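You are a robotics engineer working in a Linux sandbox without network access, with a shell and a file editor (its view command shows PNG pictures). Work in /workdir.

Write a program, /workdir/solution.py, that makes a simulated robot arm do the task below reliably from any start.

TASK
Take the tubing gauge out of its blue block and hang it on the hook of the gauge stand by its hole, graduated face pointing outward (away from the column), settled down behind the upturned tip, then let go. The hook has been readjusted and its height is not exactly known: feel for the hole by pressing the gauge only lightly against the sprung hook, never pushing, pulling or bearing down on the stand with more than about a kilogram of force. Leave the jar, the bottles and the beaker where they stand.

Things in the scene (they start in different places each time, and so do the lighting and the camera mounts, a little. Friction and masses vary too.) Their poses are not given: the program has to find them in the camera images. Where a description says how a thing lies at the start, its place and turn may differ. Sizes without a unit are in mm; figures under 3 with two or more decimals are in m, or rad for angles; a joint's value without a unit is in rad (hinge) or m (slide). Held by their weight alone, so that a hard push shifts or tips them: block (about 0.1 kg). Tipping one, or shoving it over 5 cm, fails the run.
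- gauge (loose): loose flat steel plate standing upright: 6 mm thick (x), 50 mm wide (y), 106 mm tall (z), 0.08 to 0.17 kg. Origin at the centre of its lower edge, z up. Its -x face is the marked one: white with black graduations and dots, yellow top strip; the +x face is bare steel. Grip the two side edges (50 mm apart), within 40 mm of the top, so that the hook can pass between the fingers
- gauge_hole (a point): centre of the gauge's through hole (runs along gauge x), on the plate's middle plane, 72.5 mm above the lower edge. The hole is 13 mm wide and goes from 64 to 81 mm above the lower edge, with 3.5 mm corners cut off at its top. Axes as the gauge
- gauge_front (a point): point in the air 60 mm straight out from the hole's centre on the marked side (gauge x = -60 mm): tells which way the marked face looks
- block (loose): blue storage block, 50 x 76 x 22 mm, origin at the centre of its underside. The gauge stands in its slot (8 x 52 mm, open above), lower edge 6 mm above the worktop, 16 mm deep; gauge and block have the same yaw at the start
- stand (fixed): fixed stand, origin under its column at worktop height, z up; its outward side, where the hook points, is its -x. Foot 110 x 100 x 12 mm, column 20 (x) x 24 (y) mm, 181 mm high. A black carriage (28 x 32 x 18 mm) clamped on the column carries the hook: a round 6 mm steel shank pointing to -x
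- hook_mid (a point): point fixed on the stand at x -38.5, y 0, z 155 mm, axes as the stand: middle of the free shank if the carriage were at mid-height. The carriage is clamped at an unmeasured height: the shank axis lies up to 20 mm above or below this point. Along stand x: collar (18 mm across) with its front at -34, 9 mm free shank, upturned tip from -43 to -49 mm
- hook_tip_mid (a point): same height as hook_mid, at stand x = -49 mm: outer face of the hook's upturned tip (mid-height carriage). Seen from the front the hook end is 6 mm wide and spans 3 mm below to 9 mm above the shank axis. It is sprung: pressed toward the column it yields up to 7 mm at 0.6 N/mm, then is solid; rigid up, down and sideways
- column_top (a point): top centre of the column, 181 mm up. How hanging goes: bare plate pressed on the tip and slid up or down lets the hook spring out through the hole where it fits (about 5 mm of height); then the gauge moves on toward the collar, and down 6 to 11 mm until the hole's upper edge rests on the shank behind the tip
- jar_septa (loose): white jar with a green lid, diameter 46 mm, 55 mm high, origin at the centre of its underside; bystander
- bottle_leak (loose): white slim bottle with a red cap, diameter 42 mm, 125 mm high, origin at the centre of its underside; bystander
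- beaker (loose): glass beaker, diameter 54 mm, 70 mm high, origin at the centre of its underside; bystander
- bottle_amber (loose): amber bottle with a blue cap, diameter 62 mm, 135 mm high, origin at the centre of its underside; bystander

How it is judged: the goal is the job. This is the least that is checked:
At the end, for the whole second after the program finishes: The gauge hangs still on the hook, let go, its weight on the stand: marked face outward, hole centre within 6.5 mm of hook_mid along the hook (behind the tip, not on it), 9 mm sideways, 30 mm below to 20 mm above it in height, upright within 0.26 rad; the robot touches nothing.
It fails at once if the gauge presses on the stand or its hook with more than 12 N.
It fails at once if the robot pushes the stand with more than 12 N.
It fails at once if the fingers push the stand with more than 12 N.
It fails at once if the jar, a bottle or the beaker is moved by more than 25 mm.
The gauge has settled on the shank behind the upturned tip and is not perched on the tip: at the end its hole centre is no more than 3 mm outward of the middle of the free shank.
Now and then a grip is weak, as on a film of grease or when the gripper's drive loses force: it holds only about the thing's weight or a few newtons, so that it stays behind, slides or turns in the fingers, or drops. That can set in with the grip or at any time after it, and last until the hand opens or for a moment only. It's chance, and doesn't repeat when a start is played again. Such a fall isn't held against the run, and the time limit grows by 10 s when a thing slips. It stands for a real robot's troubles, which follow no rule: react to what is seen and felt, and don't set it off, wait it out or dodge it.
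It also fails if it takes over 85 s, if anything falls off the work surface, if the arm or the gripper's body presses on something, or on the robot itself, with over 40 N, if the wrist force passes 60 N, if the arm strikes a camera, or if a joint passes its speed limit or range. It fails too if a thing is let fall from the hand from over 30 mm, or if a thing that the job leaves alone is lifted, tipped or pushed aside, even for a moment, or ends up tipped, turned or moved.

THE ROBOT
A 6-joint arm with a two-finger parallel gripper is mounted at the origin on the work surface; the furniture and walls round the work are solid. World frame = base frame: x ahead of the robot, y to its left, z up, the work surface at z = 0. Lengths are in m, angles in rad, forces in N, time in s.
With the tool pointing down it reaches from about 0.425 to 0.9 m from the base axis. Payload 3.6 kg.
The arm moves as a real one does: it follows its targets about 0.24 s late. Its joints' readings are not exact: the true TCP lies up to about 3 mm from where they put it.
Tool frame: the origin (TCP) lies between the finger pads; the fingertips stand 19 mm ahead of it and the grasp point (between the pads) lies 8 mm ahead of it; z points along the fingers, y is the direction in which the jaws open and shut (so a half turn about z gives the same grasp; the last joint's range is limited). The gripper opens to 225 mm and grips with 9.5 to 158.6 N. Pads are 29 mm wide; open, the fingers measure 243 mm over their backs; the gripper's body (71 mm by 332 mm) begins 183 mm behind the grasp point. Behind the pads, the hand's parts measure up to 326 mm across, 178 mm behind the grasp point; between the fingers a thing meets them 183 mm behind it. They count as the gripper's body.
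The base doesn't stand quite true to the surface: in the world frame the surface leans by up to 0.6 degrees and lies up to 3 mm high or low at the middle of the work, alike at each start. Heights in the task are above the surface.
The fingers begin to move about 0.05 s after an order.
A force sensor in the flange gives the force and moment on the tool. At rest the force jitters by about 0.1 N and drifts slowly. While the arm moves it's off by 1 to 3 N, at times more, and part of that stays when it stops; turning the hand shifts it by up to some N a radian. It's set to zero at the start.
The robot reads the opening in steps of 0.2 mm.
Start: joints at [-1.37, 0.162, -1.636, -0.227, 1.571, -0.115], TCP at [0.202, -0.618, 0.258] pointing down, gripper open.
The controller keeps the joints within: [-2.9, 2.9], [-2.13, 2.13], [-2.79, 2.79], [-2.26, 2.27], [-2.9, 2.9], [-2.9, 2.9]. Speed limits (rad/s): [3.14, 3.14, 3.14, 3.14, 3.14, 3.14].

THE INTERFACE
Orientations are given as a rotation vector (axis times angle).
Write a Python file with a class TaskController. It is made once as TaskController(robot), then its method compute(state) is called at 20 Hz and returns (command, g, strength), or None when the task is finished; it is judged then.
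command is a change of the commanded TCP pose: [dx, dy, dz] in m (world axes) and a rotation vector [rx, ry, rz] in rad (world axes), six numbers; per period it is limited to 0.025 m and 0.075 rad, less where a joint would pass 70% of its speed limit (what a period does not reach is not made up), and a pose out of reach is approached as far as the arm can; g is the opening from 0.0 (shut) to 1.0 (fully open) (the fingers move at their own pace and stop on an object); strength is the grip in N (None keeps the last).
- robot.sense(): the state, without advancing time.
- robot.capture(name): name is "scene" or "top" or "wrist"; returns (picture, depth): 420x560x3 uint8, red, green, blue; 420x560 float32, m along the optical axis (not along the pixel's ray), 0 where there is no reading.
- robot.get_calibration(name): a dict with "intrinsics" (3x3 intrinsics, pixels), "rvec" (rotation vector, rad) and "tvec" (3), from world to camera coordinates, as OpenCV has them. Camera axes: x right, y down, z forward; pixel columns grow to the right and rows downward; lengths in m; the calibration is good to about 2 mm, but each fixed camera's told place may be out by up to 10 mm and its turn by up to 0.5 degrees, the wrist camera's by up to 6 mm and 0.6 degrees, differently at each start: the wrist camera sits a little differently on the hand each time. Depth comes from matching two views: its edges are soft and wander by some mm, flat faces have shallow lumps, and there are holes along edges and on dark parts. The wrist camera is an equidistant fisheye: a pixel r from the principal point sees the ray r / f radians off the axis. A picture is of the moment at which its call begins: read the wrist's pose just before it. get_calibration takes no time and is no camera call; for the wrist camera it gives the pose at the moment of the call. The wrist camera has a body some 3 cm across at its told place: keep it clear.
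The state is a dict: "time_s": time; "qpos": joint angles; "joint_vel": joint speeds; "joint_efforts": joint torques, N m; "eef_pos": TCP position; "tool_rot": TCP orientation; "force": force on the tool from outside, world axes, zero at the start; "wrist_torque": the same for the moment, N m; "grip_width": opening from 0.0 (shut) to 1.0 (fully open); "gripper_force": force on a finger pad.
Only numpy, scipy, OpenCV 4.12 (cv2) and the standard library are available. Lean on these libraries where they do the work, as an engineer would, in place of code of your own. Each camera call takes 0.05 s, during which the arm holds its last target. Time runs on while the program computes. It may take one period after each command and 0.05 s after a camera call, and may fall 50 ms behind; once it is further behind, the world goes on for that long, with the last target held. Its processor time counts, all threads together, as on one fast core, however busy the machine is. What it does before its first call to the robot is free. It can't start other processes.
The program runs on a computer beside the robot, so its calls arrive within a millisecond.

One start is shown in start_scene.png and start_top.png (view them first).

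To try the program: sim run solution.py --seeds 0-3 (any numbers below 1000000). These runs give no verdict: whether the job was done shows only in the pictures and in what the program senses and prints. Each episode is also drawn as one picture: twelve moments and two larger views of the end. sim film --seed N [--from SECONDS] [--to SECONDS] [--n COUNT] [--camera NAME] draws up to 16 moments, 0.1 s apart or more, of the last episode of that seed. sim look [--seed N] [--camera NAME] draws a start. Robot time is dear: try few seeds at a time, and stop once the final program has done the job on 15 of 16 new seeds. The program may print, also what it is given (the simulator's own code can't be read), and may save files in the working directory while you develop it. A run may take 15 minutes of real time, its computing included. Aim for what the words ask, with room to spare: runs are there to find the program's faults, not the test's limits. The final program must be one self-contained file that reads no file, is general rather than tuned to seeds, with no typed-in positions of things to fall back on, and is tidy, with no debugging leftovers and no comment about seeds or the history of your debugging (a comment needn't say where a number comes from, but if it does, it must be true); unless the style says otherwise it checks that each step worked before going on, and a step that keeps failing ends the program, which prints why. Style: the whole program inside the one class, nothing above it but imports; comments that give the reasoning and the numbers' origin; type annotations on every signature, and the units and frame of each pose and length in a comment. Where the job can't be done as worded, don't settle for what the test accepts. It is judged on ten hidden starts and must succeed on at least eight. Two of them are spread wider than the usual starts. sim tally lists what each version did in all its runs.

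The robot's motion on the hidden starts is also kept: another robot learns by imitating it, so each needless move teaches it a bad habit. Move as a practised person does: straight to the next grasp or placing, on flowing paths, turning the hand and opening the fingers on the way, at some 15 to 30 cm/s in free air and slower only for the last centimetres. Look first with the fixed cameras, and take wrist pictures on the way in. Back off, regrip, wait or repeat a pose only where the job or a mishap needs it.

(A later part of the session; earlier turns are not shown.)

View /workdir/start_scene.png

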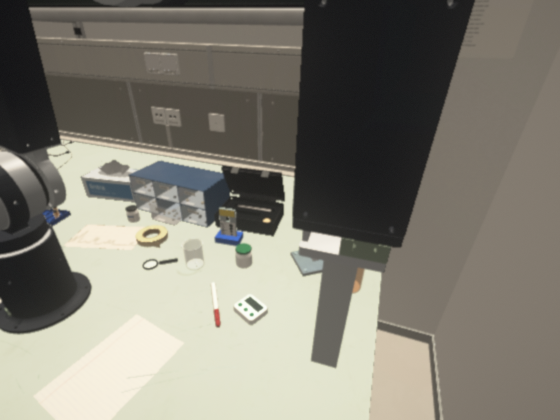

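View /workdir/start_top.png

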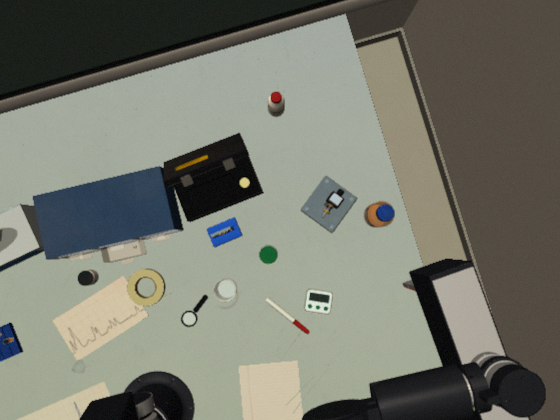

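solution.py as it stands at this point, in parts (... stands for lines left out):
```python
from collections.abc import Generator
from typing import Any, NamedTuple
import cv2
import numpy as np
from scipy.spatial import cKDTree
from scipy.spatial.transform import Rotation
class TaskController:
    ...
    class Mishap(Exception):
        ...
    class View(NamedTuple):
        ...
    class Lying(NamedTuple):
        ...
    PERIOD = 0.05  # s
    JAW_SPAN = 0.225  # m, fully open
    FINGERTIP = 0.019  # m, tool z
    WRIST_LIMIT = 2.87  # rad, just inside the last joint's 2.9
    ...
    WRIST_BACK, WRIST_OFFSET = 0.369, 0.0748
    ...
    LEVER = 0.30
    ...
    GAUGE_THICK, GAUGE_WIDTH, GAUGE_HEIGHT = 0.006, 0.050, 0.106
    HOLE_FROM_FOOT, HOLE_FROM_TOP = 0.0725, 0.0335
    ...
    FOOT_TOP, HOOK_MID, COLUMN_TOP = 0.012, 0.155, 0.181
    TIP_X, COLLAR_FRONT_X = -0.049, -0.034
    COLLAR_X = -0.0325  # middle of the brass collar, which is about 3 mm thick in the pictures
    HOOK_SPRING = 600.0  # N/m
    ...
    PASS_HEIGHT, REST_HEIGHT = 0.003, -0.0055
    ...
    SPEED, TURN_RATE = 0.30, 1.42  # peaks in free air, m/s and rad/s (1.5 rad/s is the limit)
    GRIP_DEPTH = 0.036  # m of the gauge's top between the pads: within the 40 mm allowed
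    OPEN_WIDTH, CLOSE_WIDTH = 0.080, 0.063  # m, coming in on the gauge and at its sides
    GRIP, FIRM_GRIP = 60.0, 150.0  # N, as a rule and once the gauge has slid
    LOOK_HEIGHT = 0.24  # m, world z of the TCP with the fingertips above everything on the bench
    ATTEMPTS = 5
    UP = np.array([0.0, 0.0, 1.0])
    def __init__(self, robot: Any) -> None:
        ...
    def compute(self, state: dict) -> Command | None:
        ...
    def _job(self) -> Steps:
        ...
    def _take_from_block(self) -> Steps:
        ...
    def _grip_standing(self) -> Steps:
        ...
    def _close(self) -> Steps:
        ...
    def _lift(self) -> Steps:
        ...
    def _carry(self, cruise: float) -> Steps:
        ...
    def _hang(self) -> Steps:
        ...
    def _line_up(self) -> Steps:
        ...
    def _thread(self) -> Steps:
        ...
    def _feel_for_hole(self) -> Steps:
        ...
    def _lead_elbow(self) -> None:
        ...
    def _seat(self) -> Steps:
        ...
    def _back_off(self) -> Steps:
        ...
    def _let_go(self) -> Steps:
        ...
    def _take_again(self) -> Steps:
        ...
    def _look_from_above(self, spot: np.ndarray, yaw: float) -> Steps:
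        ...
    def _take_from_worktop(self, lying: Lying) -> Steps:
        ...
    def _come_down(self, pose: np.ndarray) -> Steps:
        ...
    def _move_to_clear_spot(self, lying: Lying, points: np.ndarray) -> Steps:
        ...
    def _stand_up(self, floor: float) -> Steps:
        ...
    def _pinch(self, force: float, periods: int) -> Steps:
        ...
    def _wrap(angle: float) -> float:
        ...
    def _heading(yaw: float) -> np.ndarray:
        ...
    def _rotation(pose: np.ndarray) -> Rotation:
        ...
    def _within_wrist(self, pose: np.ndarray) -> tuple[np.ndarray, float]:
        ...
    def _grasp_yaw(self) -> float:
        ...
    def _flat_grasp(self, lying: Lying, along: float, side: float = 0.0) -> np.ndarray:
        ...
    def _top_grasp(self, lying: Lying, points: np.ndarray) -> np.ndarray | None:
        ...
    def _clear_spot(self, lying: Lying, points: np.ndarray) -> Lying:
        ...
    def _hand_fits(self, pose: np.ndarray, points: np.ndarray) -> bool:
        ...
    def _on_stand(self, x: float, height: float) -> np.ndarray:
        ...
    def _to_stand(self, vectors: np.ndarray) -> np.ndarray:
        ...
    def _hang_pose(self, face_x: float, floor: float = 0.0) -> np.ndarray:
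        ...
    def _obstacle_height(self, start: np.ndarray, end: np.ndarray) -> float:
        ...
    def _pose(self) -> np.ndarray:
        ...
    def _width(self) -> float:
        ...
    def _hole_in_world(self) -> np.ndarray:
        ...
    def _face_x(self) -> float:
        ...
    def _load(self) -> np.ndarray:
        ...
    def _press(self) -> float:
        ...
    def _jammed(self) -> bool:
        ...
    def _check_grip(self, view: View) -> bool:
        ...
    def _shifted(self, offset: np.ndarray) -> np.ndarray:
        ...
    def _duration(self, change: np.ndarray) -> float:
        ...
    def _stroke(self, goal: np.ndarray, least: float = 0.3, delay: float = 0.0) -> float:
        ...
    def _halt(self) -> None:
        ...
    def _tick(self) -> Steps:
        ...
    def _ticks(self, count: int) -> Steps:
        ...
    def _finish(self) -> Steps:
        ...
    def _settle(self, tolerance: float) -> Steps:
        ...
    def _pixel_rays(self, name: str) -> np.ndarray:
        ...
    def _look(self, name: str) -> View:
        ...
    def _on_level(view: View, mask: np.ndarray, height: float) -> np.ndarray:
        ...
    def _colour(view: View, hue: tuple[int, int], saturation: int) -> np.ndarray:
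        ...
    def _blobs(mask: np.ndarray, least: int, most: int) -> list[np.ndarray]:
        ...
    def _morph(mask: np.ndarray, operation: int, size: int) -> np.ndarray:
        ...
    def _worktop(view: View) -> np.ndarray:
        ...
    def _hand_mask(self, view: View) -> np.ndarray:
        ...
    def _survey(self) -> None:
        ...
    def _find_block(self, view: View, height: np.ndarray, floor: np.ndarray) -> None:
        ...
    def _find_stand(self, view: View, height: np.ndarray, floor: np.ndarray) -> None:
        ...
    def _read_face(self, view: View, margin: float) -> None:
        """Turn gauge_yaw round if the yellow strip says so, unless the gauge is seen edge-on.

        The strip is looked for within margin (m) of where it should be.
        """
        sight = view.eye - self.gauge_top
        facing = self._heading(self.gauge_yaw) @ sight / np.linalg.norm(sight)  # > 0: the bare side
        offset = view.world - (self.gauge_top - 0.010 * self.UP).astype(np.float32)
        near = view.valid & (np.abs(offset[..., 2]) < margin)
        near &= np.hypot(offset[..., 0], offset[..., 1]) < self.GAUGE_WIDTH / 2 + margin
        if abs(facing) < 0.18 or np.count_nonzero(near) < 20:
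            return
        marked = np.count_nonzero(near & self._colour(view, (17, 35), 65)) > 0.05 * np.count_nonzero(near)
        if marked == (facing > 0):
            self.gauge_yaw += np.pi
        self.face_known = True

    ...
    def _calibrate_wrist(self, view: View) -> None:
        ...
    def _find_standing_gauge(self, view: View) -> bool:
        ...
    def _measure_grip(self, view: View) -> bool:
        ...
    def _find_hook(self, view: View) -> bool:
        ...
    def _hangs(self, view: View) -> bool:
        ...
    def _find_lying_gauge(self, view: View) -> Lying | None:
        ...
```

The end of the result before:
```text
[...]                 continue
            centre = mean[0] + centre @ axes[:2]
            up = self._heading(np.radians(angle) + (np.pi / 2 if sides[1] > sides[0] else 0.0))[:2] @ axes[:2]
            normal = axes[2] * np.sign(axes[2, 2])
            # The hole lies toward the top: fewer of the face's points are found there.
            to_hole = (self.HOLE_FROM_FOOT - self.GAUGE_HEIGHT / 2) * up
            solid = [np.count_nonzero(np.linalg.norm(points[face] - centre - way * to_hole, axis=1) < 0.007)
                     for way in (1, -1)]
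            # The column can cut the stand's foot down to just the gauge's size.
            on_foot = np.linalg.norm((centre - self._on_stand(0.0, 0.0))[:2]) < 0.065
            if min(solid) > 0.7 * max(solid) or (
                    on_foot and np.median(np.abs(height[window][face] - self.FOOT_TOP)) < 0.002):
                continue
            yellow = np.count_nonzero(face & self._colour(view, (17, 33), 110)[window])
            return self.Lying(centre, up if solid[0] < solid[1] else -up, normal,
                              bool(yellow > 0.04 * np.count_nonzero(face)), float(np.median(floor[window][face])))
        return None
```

```bash
cd /workdir && python - <<'E'
s=open('solution.py').read()
s=s.replace("""        if abs(facing) < 0.18 or np.count_nonzero(near) < 20:
""","""        if abs(facing) < 0.18 or np.count_nonzero(near) < 20:  # within 10 degrees of edge-on, or hidden
""")
open('solution.py','w').write(s)
E
awk 'length>120' solution.py; grep -n "print(" solution.py; sed -n 100,420p solution.py
```

```bash
cd /workdir && md5sum solution.py && sim run solution.py --seeds 200-207
```

```text
125:            print(f"Stopped: {reason}.")
145:                print(f"Mishap: {mishap}.")
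150:        print("Done: the gauge is seen hanging behind the hook's tip.")
263:            print("The hook did not take the gauge: backing off to look again.")
        # Force and moment readings (world frame), and their value when nothing is touched.
        self.wrenches: list[np.ndarray] = []
        self.zero = np.zeros(6)

        # What the cameras find. The yaws are those of the things' own x axes in the world frame.
        self.mount = np.zeros(3)  # error of the wrist camera's told place, m, tool frame
        self.gauge_top, self.gauge_yaw = np.zeros(3), 0.0  # middle of the top edge, m, world
        self.face_known = False
        self.hook, self.stand_yaw = np.zeros(3), 0.0  # centre of the collar, m, world
        self.obstacles = np.zeros((0, 3))  # m, world x and y, height over the worktop

        # The gauge in the hand.
        self.holding = False
        self.flipped = False  # the marked face, not the bare one, is on the camera's side
        self.hole = np.zeros(3)  # the hole's centre, m, tool frame
        self.lean = 0.0  # of the plate, from tool z toward tool x

        self.steps = self._job()

    def compute(self, state: dict) -> Command | None:
        self.state = state
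        self.wrenches.append(np.r_[state["force"], state["wrist_torque"]])
        try:
            return next(self.steps, None)
        except RuntimeError as reason:
            print(f"Stopped: {reason}.")
            return None

    # ------------------------------------------------------------------ the job

    def _job(self) -> Steps:
        self._survey()
        self._calibrate_wrist(self._look("wrist"))
        for attempt in range(self.ATTEMPTS):
            try:
                if attempt == 0:
                    yield from self._take_from_block()
                elif not (yield from self._take_again()):
                    break
                cruise = yield from self._lift()
                yield from self._carry(cruise)
                yield from self._hang()
                yield from self._let_go()
                break
            except self.Mishap as mishap:
                print(f"Mishap: {mishap}.")
                self.holding = False
                self._halt()
        else:
            raise RuntimeError(f"{self.ATTEMPTS} attempts in a row went wrong")
        print("Done: the gauge is seen hanging behind the hook's tip.")

    def _take_from_block(self) -> Steps:
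        """Sweep over the standing gauge, correcting the aim from wrist pictures, and grip it."""
        self.opening = self.OPEN_WIDTH
        hover = (self.FINGERTIP + 0.020) * self.UP  # fingertips 20 mm over the gauge
        target = np.r_[self.gauge_top + hover, self._grasp_yaw(), 0.0, 0.0]
        # Sinking only late keeps the fingers above the column until they are nearly there.
        time = self._stroke(np.r_[target[:2], self.goal[2], target[3:]])
        self._stroke(target, 0.55 * time, 0.6 * time)
        misses = 0
        while misses < 4:
            yield from self._ticks(5 if self.face_known else 3)
            # If the scene camera saw the gauge edge-on, its face is read as early as can be.
            if np.linalg.norm((self._pose() - self.goal)[:2]) > (0.13 if self.face_known else 0.25):
                continue
            view = self._look("wrist")
            seen = self._find_standing_gauge(view)
            self._read_face(view, 0.015 if seen else 0.03)
            misses += not self.strokes
            target = np.r_[self.gauge_top + hover, self._grasp_yaw(), 0.0, 0.0]
            if np.abs(target - self.goal).max() > 1e-4:
                self._stroke(target, 0.45)
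            error = self._pose() - self.goal
            if seen and self.face_known and np.linalg.norm(error[:2]) < 0.025 and abs(error[3]) < 0.2:
                yield from self._grip_standing()
                return
        raise self.Mishap("the wrist camera does not find the gauge in its block")

    def _grip_standing(self) -> Steps:
        tcp = self.gauge_top + (self.FINGERTIP - self.GRIP_DEPTH) * self.UP  # m, world
        self._stroke(np.r_[tcp, self._grasp_yaw(), 0.0, 0.0], 0.7)
        while self.strokes:
            yield from self._tick()
            if self._pose()[2] < self.gauge_top[2] + self.FINGERTIP:
                self.opening = self.CLOSE_WIDTH
        yield from self._settle(0.004)
        self.flipped = bool(np.cos(self.goal[3] - self.gauge_yaw) < 0)
        self.hole = (self.FINGERTIP - self.GRIP_DEPTH + self.HOLE_FROM_TOP) * self.UP
        self.lean = 0.0
        # The joints' friction holds the arm for about 0.4 s when it reverses, so the lift is
        # ordered while the fingers close. The elbow comes free last, which would drag the block
        # some 3 mm toward the base; aiming that far outward offsets it.
        outward = np.r_[tcp[:2] / np.linalg.norm(tcp[:2]), 0.0]
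        self._stroke(self._shifted(0.0035 * outward + 0.009 * self.UP), 0.55)
        yield from self._close()

    def _close(self) -> Steps:
        self.opening, self.strength = 0.0, self.GRIP
        for _ in range(20):
            yield from self._tick()
            if self._width() < self.GAUGE_WIDTH + 0.001 and self.state["gripper_force"] > 1.0:
                break
        if abs(self._width() - self.GAUGE_WIDTH) > 0.004:
            raise self.Mishap("the fingers did not close on the gauge's side edges")
        self.holding = True

    def _lift(self) -> Steps:
        """Rise until the gauge is seen to come along; returns the hole's world z for the carry."""
        start, height = self._hole_in_world(), self._pose()[2]
        front = self._on_stand(self.TIP_X - 0.058, 0.0)
        # The lower edge passes 20 mm over what is in the way, and in any case 15 mm over the
        # 70 mm beaker, whose glass reads too low in the top camera's depth.
        cruise = max(self._obstacle_height(start, front) + 0.020, 0.085) + self.HOLE_FROM_FOOT
        raised = np.r_[self.goal[:2], height + cruise - start[2], self.goal[3:]]
        self._stroke(raised, 0.8, 0.15)
        for checkpoint in (0.007, 0.024):  # m risen: inside the 16 mm slot, and out of it
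            for _ in range(40):
                yield from self._tick()
                if self._pose()[2] > height + checkpoint:
                    break
            slid = self._check_grip(self._look("wrist"))
            if slid and self._hole_in_world()[2] < start[2] + checkpoint / 2:
                # The arm runs on for some 15 mm, and the grip may catch again meanwhile. Letting
                # go is safe only if the gauge is then still well down in its slot.
                self._halt()
                self.goal[2] = min(self.goal[2], self._pose()[2] + 0.015)
                yield from self._ticks(5)
                self._check_grip(self._look("wrist"))
                if self._hole_in_world()[2] < start[2] + 0.008:
                    raise self.Mishap("the gauge slips and stays behind")
                self._stroke(raised, 0.7)
        return cruise

    def _carry(self, cruise: float) -> Steps:
        """Swing round to 55 mm before the hook's tip, with the hole at world z cruise."""
        front_x, floor = self.TIP_X - 0.055, cruise
        target = self._hang_pose(front_x, floor)
        change = target - self.goal
        time = max(self._duration(change), 1.0)
        # From beside the stand, making the outward part of the way first bends the path round
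        # the hook.
        inward = self._heading(self.stand_yaw)
        self._stroke(self._shifted(min(change[:3] @ inward, 0.0) * inward), 0.7 * time)
        self._stroke(target, time)
        end = self.clock + time
        while self.clock < end - 0.75:
            yield from self._ticks(6)
            view = self._look("wrist")
            self._check_grip(view)
            self._find_hook(view)
            if self.clock > end - 0.8:  # sink toward the hook's height if the way is clear
                ahead = self._obstacle_height(self._hole_in_world(), target)
                floor = min(ahead + 0.030 + self.HOLE_FROM_FOOT, cruise)
            self._stroke(self._hang_pose(front_x, floor), 0.6)
        while self.clock < end - 0.45:  # the next stroke overlaps the end of this one
            yield from self._tick()

    def _hang(self) -> Steps:
        for _ in range(3):
            yield from self._line_up()
            if (yield from self._thread()) and (yield from self._seat()):
                return
            print("The hook did not take the gauge: backing off to look again.")
            if not (yield from self._back_off()):
                return
        raise RuntimeError("the hook does not go through the hole")

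    def _line_up(self) -> Steps:
        """Bring the hole to 10 mm before the tip, measuring hook and gauge on the way."""
        stand_off = self.TIP_X - 0.010
        end = self.clock + self._stroke(self._hang_pose(stand_off), 0.8)
        while self.clock < end + 3.0:
            yield from self._ticks(4)
            view = self._look("wrist")
            slid = self._check_grip(view)
            seen = self._find_hook(view)
            self._stroke(self._hang_pose(stand_off), 0.3)
            error = self._to_stand((self._pose() - self.goal)[:3])
            if seen and not slid and self.clock > end - 0.1 and np.hypot(*error[1:]) < 0.004:
                return
        raise RuntimeError("the wrist camera does not find the hook")

    def _thread(self) -> Steps:
        """Ease the hole over the hook up to the collar, feeling for it if the plate meets the tip.

        The spring was felt to go solid some 4 mm after first touch, by the arm's readings; from
        11 mm/s the arm stops within 3 mm.
        """
        inward = self._heading(self.stand_yaw)
        # The plate stops just short of the collar, whose rim it meets sooner if it comes askew.
        end_x = self.COLLAR_FRONT_X - 0.0006 - 0.005 * abs(np.sin(self.goal[3] - self.stand_yaw))
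        zeroed = searched = False
        for _ in range(160):
            left = (self._hang_pose(end_x) - self.goal)[:3] @ inward
            at_tip = abs(self._face_x() - self.TIP_X + 0.001) < 0.004
            self.goal = self._shifted(min(left, (0.011 if at_tip else 0.018) * self.PERIOD) * inward)
            yield from self._tick()
            if not zeroed:  # the sensor's offset shifts with motion, so it is taken last thing
                self.zero = np.mean(self.wrenches[-4:], axis=0)
                zeroed = self._face_x() > self.TIP_X - 0.003
            elif self._jammed():
                return False
            elif self._face_x() > self.TIP_X + 0.008:  # too far in to be on the tip
                if left < 1e-4:
                    return True
            elif self._press() > 0.7:
                if searched or not (yield from self._feel_for_hole()):
                    return False
                searched = True
        return False

    def _feel_for_hole(self) -> Steps:
        """Slide up and down on the half compressed hook until it springs into the hole."""
        # Stand x of the bare face at first touch (m); the force reading is a little behind.
        touch_x = self._face_x() - self._press() / self.HOOK_SPRING - 0.0003
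        inward = self._heading(self.stand_yaw)
        self._halt()
        self.goal = self._shifted(((self._hang_pose(touch_x + 0.0022) - self.goal)[:3] @ inward) * inward)
        yield from self._ticks(3)
        self._check_grip(self._look("wrist"))  # the likeliest cause is a gauge that has slid down
        # The pictures give the height to a millimetre or two; 6 mm either way is ample.
        # A tip that is half in the hole pulls the gauge the right way.
        heights = [self._hole_in_world()[2]]
        for way in (-1.0, 1.0) if self._load()[2] < -0.8 else (1.0, -1.0):
            end = self.hook[2] + self.PASS_HEIGHT + way * 0.006
            if way < 0:
                self._lead_elbow()
            for _ in range(150):
                if (end - heights[-1]) * way < 0:
                    break
                self.goal = self._shifted(way * 0.006 * self.PERIOD * self.UP)
                yield from self._tick()
                if self._jammed():
                    return False
                heights.append(self._hole_in_world()[2])
                expected = self.HOOK_SPRING * (self._face_x() - touch_x)
                if expected > 0.8 and self._press() < 0.3 * expected:
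                    # The hook springs out at the near end of the 5 mm in which it fits.
                    onward = 0.002 * np.sign(heights[-1] - heights[-5:][0])
                    self.hook[2] = heights[-1] + onward - self.PASS_HEIGHT
                    self.goal[2] = self._hang_pose(touch_x)[2]
                    return True
        return False

    def _lead_elbow(self) -> None:
        """Aim briefly toward the base as the hand starts downward.

        Friction frees the elbow later than the wrist, which would swing the hand 2 to 3 mm
        outward, into the hook; this gives the elbow a head start.
        """
        lead = -0.002 * np.r_[self.goal[:2] / np.linalg.norm(self.goal[:2]), 0.0]
        self._stroke(self._shifted(lead), 0.6)
        self._stroke(self._shifted(-lead), 0.6, 0.65)

    def _seat(self) -> Steps:
        """Lower the gauge until the shank takes its weight; True if that is behind the tip."""
        rest = self.hook[2] + self.REST_HEIGHT  # m, world z of the hole
        self.zero[2] = np.mean(self.wrenches[-6:], axis=0)[2]
        self._lead_elbow()
        for _ in range(100):
            above = self._hole_in_world()[2] - rest
            if above < -0.004:
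                break
            # Hook and arm are both stiff downward, so the last millimetres are the slowest.
            self.goal = self._shifted(-(0.008 if above > 0.0055 else 0.0035) * self.PERIOD * self.UP)
            yield from self._tick()
            carried = self._load()[2] > 1.8
            # Perched on the tip, the gauge would stop 6 mm higher.
            if carried and abs(above) < 0.003:
                self.goal = self._shifted(0.001 * self.UP)  # the target is this far ahead of the arm
                return True
            if self._load()[2] > 3.0 or self._jammed():
                self._halt()
                self.goal[2] = self._pose()[2]
                yield from self._tick()
                break
        # In a weak grip the gauge may have slid onto the shank without a force to feel.
        slid = self._check_grip(self._look("wrist"))
        return slid and abs(self._hole_in_world()[2] - rest) < 0.002

    def _back_off(self) -> Steps:
        """Withdraw the gauge to 25 mm before the tip; False if the tip holds it back."""
        inward = self._heading(self.stand_yaw)
        self._halt()
        self.goal[:3] = self._pose()[:3] - np.clip(self._press() / self.HOOK_SPRING, 0.0, 0.002) * inward
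        if self._face_x() > self.TIP_X + 0.007:  # beyond the spring's travel: the hook is through
            yield from self._tick()
            self._check_grip(self._look("wrist"))
            self._stroke(np.r_[self.goal[:2], self._hang_pose(self.TIP_X)[2], self.goal[3:]], 1.0)
            yield from self._finish()
        self._stroke(self._shifted((self.TIP_X - 0.025 - self._face_x()) * inward), 2.0)
        while self.strokes:
            yield from self._tick()
            if self._press() < -1.5:  # pulling on the tip: the gauge is behind it, so it will hang
                self._halt()
                self.goal[:3] = self._pose()[:3] + 0.001 * inward
                return False
        return True

    def _let_go(self) -> Steps:
        self.holding = False
        self.opening = self.OPEN_WIDTH
        yield from self._ticks(2)
        self._stroke(self._shifted(0.065 * self.UP), 0.7)  # the fingertips end well above the gauge
        yield from self._finish()
        yield from self._settle(0.008)
        if not self._hangs(self._look("wrist")):
            raise self.Mishap("the gauge is not seen hanging behind the tip")

    # ------------------------------------------------------------------ after a mishap

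    def _take_again(self) -> Steps:
        """Find the gauge wherever it is now and grip it; False if it hangs as it should."""
        self.opening = self.OPEN_WIDTH
        if np.linalg.norm((self._pose()[:3] - self.gauge_top)[:2]) < 0.012:  # still over the block
            yield from self._ticks(6)
            before = self.gauge_top
            # Anywhere but where it stood, it would be toppling.
            if self._find_standing_gauge(self._look("wrist")) and np.linalg.norm(self.gauge_top - before) < 0.007:
                yield from self._grip_standing()
```

```text
250997637045286816c1299d7272df63  solution.py
seed 200: ran (12.0 s)
  peaks (forces smoothed over 0.04 s; joint_speed as a share of its limit): {'wrist_N': 7.56, 'joint_speed': 0.17}
  printed:
    Done: the gauge is seen hanging behind the hook's tip.
seed 201: ran (11.85 s)
  peaks (forces smoothed over 0.04 s; joint_speed as a share of its limit): {'wrist_N': 7.16, 'joint_speed': 0.16}
  printed:
    Done: the gauge is seen hanging behind the hook's tip.
seed 202: ran (11.95 s)
  peaks (forces smoothed over 0.04 s; joint_speed as a share of its limit): {'wrist_N': 6.94, 'joint_speed': 0.45}
  printed:
    Done: the gauge is seen hanging behind the hook's tip.
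seed 203: ran (11.8 s)
  peaks (forces smoothed over 0.04 s; joint_speed as a share of its limit): {'wrist_N': 8.09, 'joint_speed': 0.2}
  printed:
    Done: the gauge is seen hanging behind the hook's tip.
seed 204: ran (11.85 s)
  peaks (forces smoothed over 0.04 s; joint_speed as a share of its limit): {'wrist_N': 6.9, 'joint_speed': 0.22}
  printed:
    Done: the gauge is seen hanging behind the hook's tip.
seed 205: ran (12.1 s)
  peaks (forces smoothed over 0.04 s; joint_speed as a share of its limit): {'wrist_N': 5.97, 'joint_speed': 0.46}
  printed:
    Done: the gauge is seen hanging behind the hook's tip.
seed 206: ran (12.7 s)
  peaks (forces smoothed over 0.04 s; joint_speed as a share of its limit): {'wrist_N': 6.77, 'joint_speed': 0.39}
  printed:
    Done: the gauge is seen hanging behind the hook's tip.
seed 207: ran (12.1 s)
  peaks (forces smoothed over 0.04 s; joint_speed as a share of its limit): {'wrist_N': 7.13, 'joint_speed': 0.47}
  printed:
    Done: the gauge is seen hanging behind the hook's tip.
seed 200 drawn, picture: /workdir/pics/film_77_200.png
seed 201 drawn, picture: /workdir/pics/film_77_201.png
seed 202 drawn, picture: /workdir/pics/film_77_202.png
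seed 203 drawn, picture: /workdir/pics/film_77_203.png
seed 204 drawn, picture: /workdir/pics/film_77_204.png
seed 205 drawn, picture: /workdir/pics/film_77_205.png
seed 206 drawn, picture: /workdir/pics/film_77_206.png
seed 207 drawn, picture: /workdir/pics/film_77_207.png
8 run
```

```bash
cd /workdir && sim run solution.py --seeds 208-215
```

View /workdir/pics/film_77_206.png

```text
seed 208: ran (12.9 s)
  peaks (forces smoothed over 0.04 s; joint_speed as a share of its limit): {'wrist_N': 6.35, 'joint_speed': 0.51}
  printed:
    Done: the gauge is seen hanging behind the hook's tip.
seed 209: ran (12.65 s)
  peaks (forces smoothed over 0.04 s; joint_speed as a share of its limit): {'wrist_N': 6.63, 'joint_speed': 0.33}
  printed:
    Done: the gauge is seen hanging behind the hook's tip.
seed 210: ran (12.05 s)
  peaks (forces smoothed over 0.04 s; joint_speed as a share of its limit): {'wrist_N': 7.46, 'joint_speed': 0.16}
  printed:
    Done: the gauge is seen hanging behind the hook's tip.
seed 211: ran (11.85 s)
  peaks (forces smoothed over 0.04 s; joint_speed as a share of its limit): {'wrist_N': 7.32, 'joint_speed': 0.18}
  printed:
    Done: the gauge is seen hanging behind the hook's tip.
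seed 212: ran (11.25 s)
  peaks (forces smoothed over 0.04 s; joint_speed as a share of its limit): {'wrist_N': 7.26, 'joint_speed': 0.16}
  printed:
    Done: the gauge is seen hanging behind the hook's tip.
seed 213: ran (12.3 s)
  peaks (forces smoothed over 0.04 s; joint_speed as a share of its limit): {'wrist_N': 7.3, 'joint_speed': 0.5}
  printed:
    Done: the gauge is seen hanging behind the hook's tip.
seed 214: ran (12.75 s)
  peaks (forces smoothed over 0.04 s; joint_speed as a share of its limit): {'wrist_N': 6.75, 'joint_speed': 0.49}
  printed:
    Done: the gauge is seen hanging behind the hook's tip.
seed 215: ran (11.3 s)
  peaks (forces smoothed over 0.04 s; joint_speed as a share of its limit): {'wrist_N': 3.88, 'joint_speed': 0.19}
  printed:
    Done: the gauge is seen hanging behind the hook's tip.
seed 208 drawn, picture: /workdir/pics/film_85_208.png
seed 209 drawn, picture: /workdir/pics/film_85_209.png
seed 210 drawn, picture: /workdir/pics/film_85_210.png
seed 211 drawn, picture: /workdir/pics/film_85_211.png
seed 212 drawn, picture: /workdir/pics/film_85_212.png
seed 213 drawn, picture: /workdir/pics/film_85_213.png
seed 214 drawn, picture: /workdir/pics/film_85_214.png
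seed 215 drawn, picture: /workdir/pics/film_85_215.png
8 run
```

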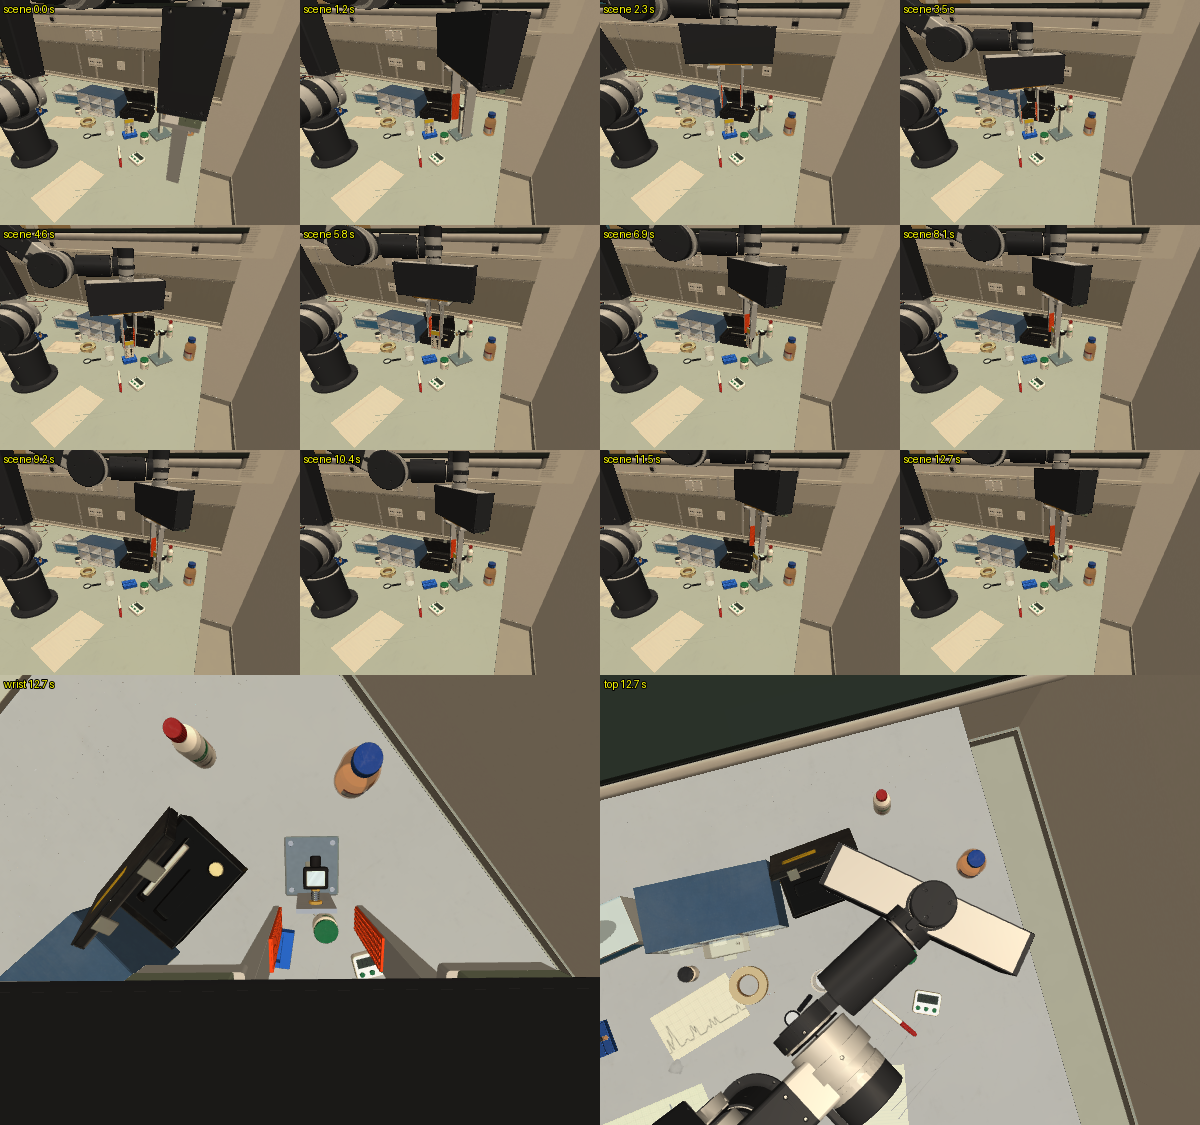

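```bash
cd /workdir && python - <<'E'
import cv2,glob,numpy as np
t=[]
for s in range(200,216):
    f=sorted(glob.glob(f'pics/film_*_{s}.png'))[-1]
    im=cv2.imread(f)
    c=im[675+130:675+290,220:400]
    c=cv2.resize(c,None,fx=2,fy=2,interpolation=cv2.INTER_CUBIC)
    cv2.putText(c,str(s),(5,20),0,0.7,(0,0,255),2)
    t.append(c)
cv2.imwrite('pics/ends.png',np.vstack([np.hstack(t[i:i+4]) for i in range(0,16,4)]))
E
sim tally | tail -15; md5sum solution.py
```

View /workdir/pics/ends.png

```text
versions 1-9: 35 runs
version 10, dev.py: 1 runs, on seeds 1; peak wrist force 7 N, highest fall 8 mm, largest shift of a thing to be left alone 0 mm
version 11, dev.py: 1 runs, on seeds 1; peak wrist force 14 N, highest fall 8 mm, largest shift of a thing to be left alone 0 mm
version 12, dev.py: 2 runs, on seeds 0,4; peak wrist force 14 N, highest fall 3 mm, largest shift of a thing to be left alone 2 mm
version 13, dev.py: 3 runs, on seeds 0-2; peak wrist force 11 N, highest fall 0 mm, largest shift of a thing to be left alone 2 mm
version 14, dev.py: 3 runs, on seeds 0-2; peak wrist force 7 N, highest fall 0 mm, largest shift of a thing to be left alone 2 mm
version 15, dev.py: 2 runs, on seeds 0,4; peak wrist force 14 N, highest fall 4 mm, largest shift of a thing to be left alone 2 mm
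version 16, dev.py: 4 runs, on seeds 8,11,13-14; peak wrist force 13 N, highest fall 61 mm, largest shift of a thing to be left alone 33 mm
version 17, dev.py: 2 runs, on seeds 0,2; peak wrist force 16 N, highest fall 50 mm, largest shift of a thing to be left alone 2 mm
version 18, dev.py: 12 runs, on seeds 100-111; peak wrist force 16 N, highest fall 0 mm, largest shift of a thing to be left alone 6 mm
version 19, dev.py: 3 runs, on seeds 100,105,110; peak wrist force 8 N, highest fall 2 mm, largest shift of a thing to be left alone 2 mm
version 20, dev.py: 1 runs, on seeds 11; peak wrist force 11 N, highest fall 61 mm, largest shift of a thing to be left alone 30 mm
version 21, solution.py as it stands: 16 runs, on seeds 200-215; peak wrist force 8 N, highest fall 0 mm, largest shift of a thing to be left alone 2 mm
250997637045286816c1299d7272df63  solution.py
```

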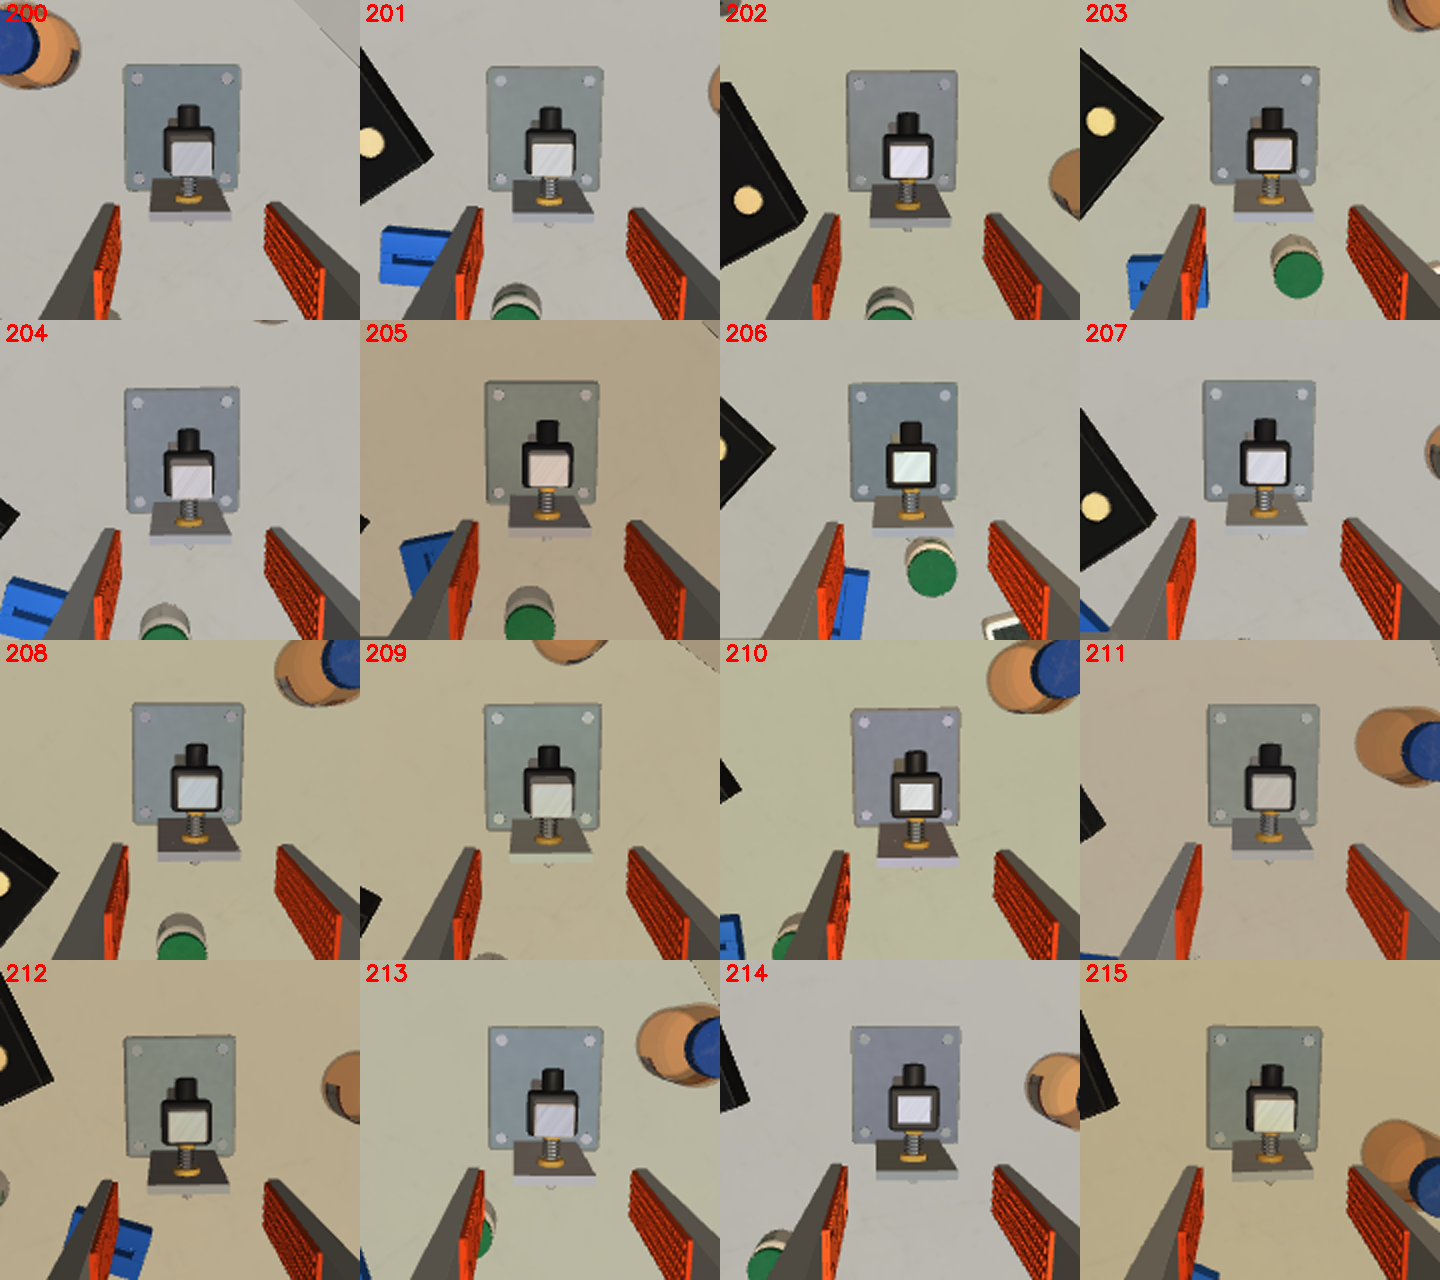

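```bash
cd /workdir && sim film --seed 11 --from 5 --to 9 --n 12 --camera scene; ls -t pics/film_*_11.png | head -3
```

```text
picture: /workdir/pics/part_2_11.png
pics/film_69_11.png
pics/film_51_11.png
pics/film_35_11.png
```

View /workdir/pics/part_2_11.png

View /workdir/pics/film_69_11.png

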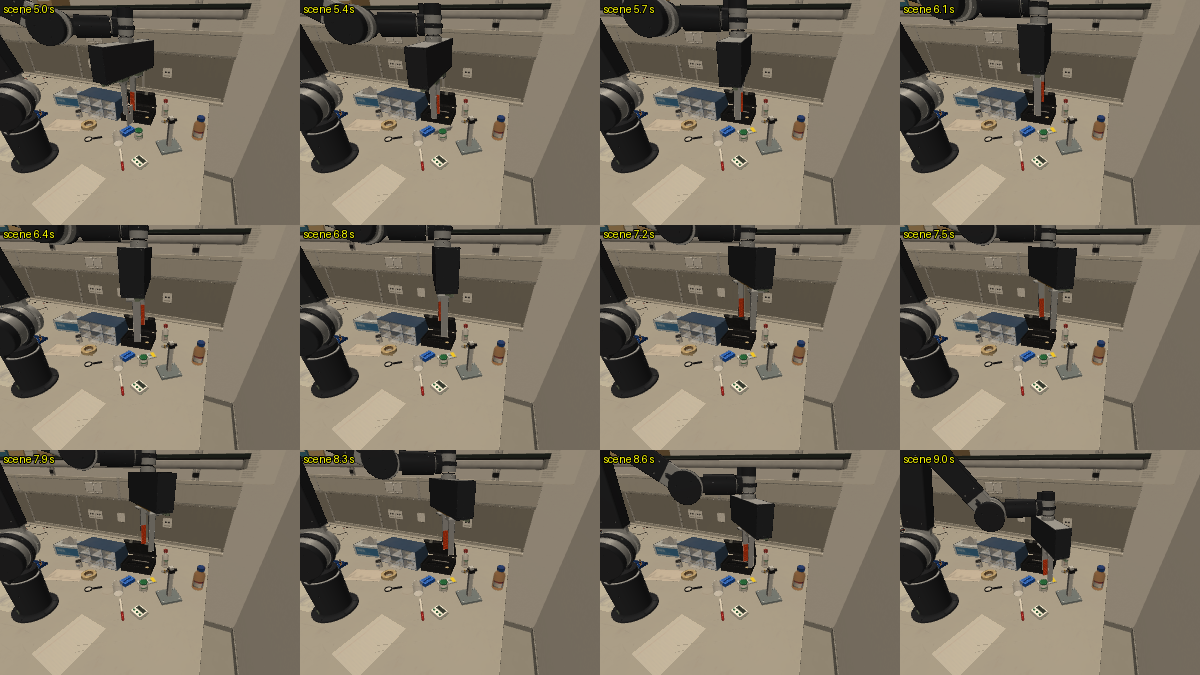

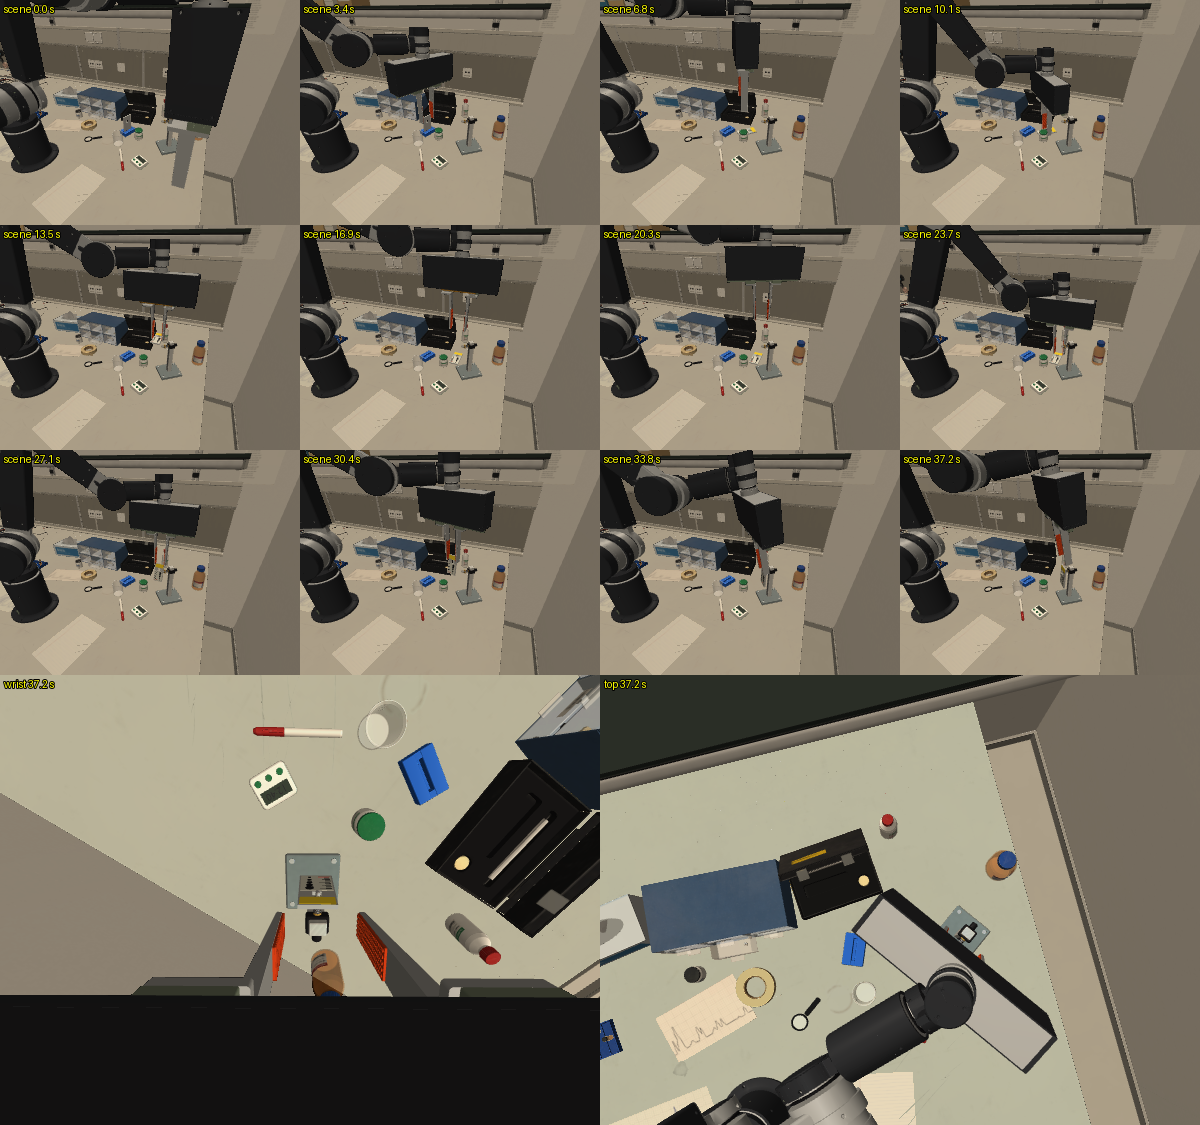

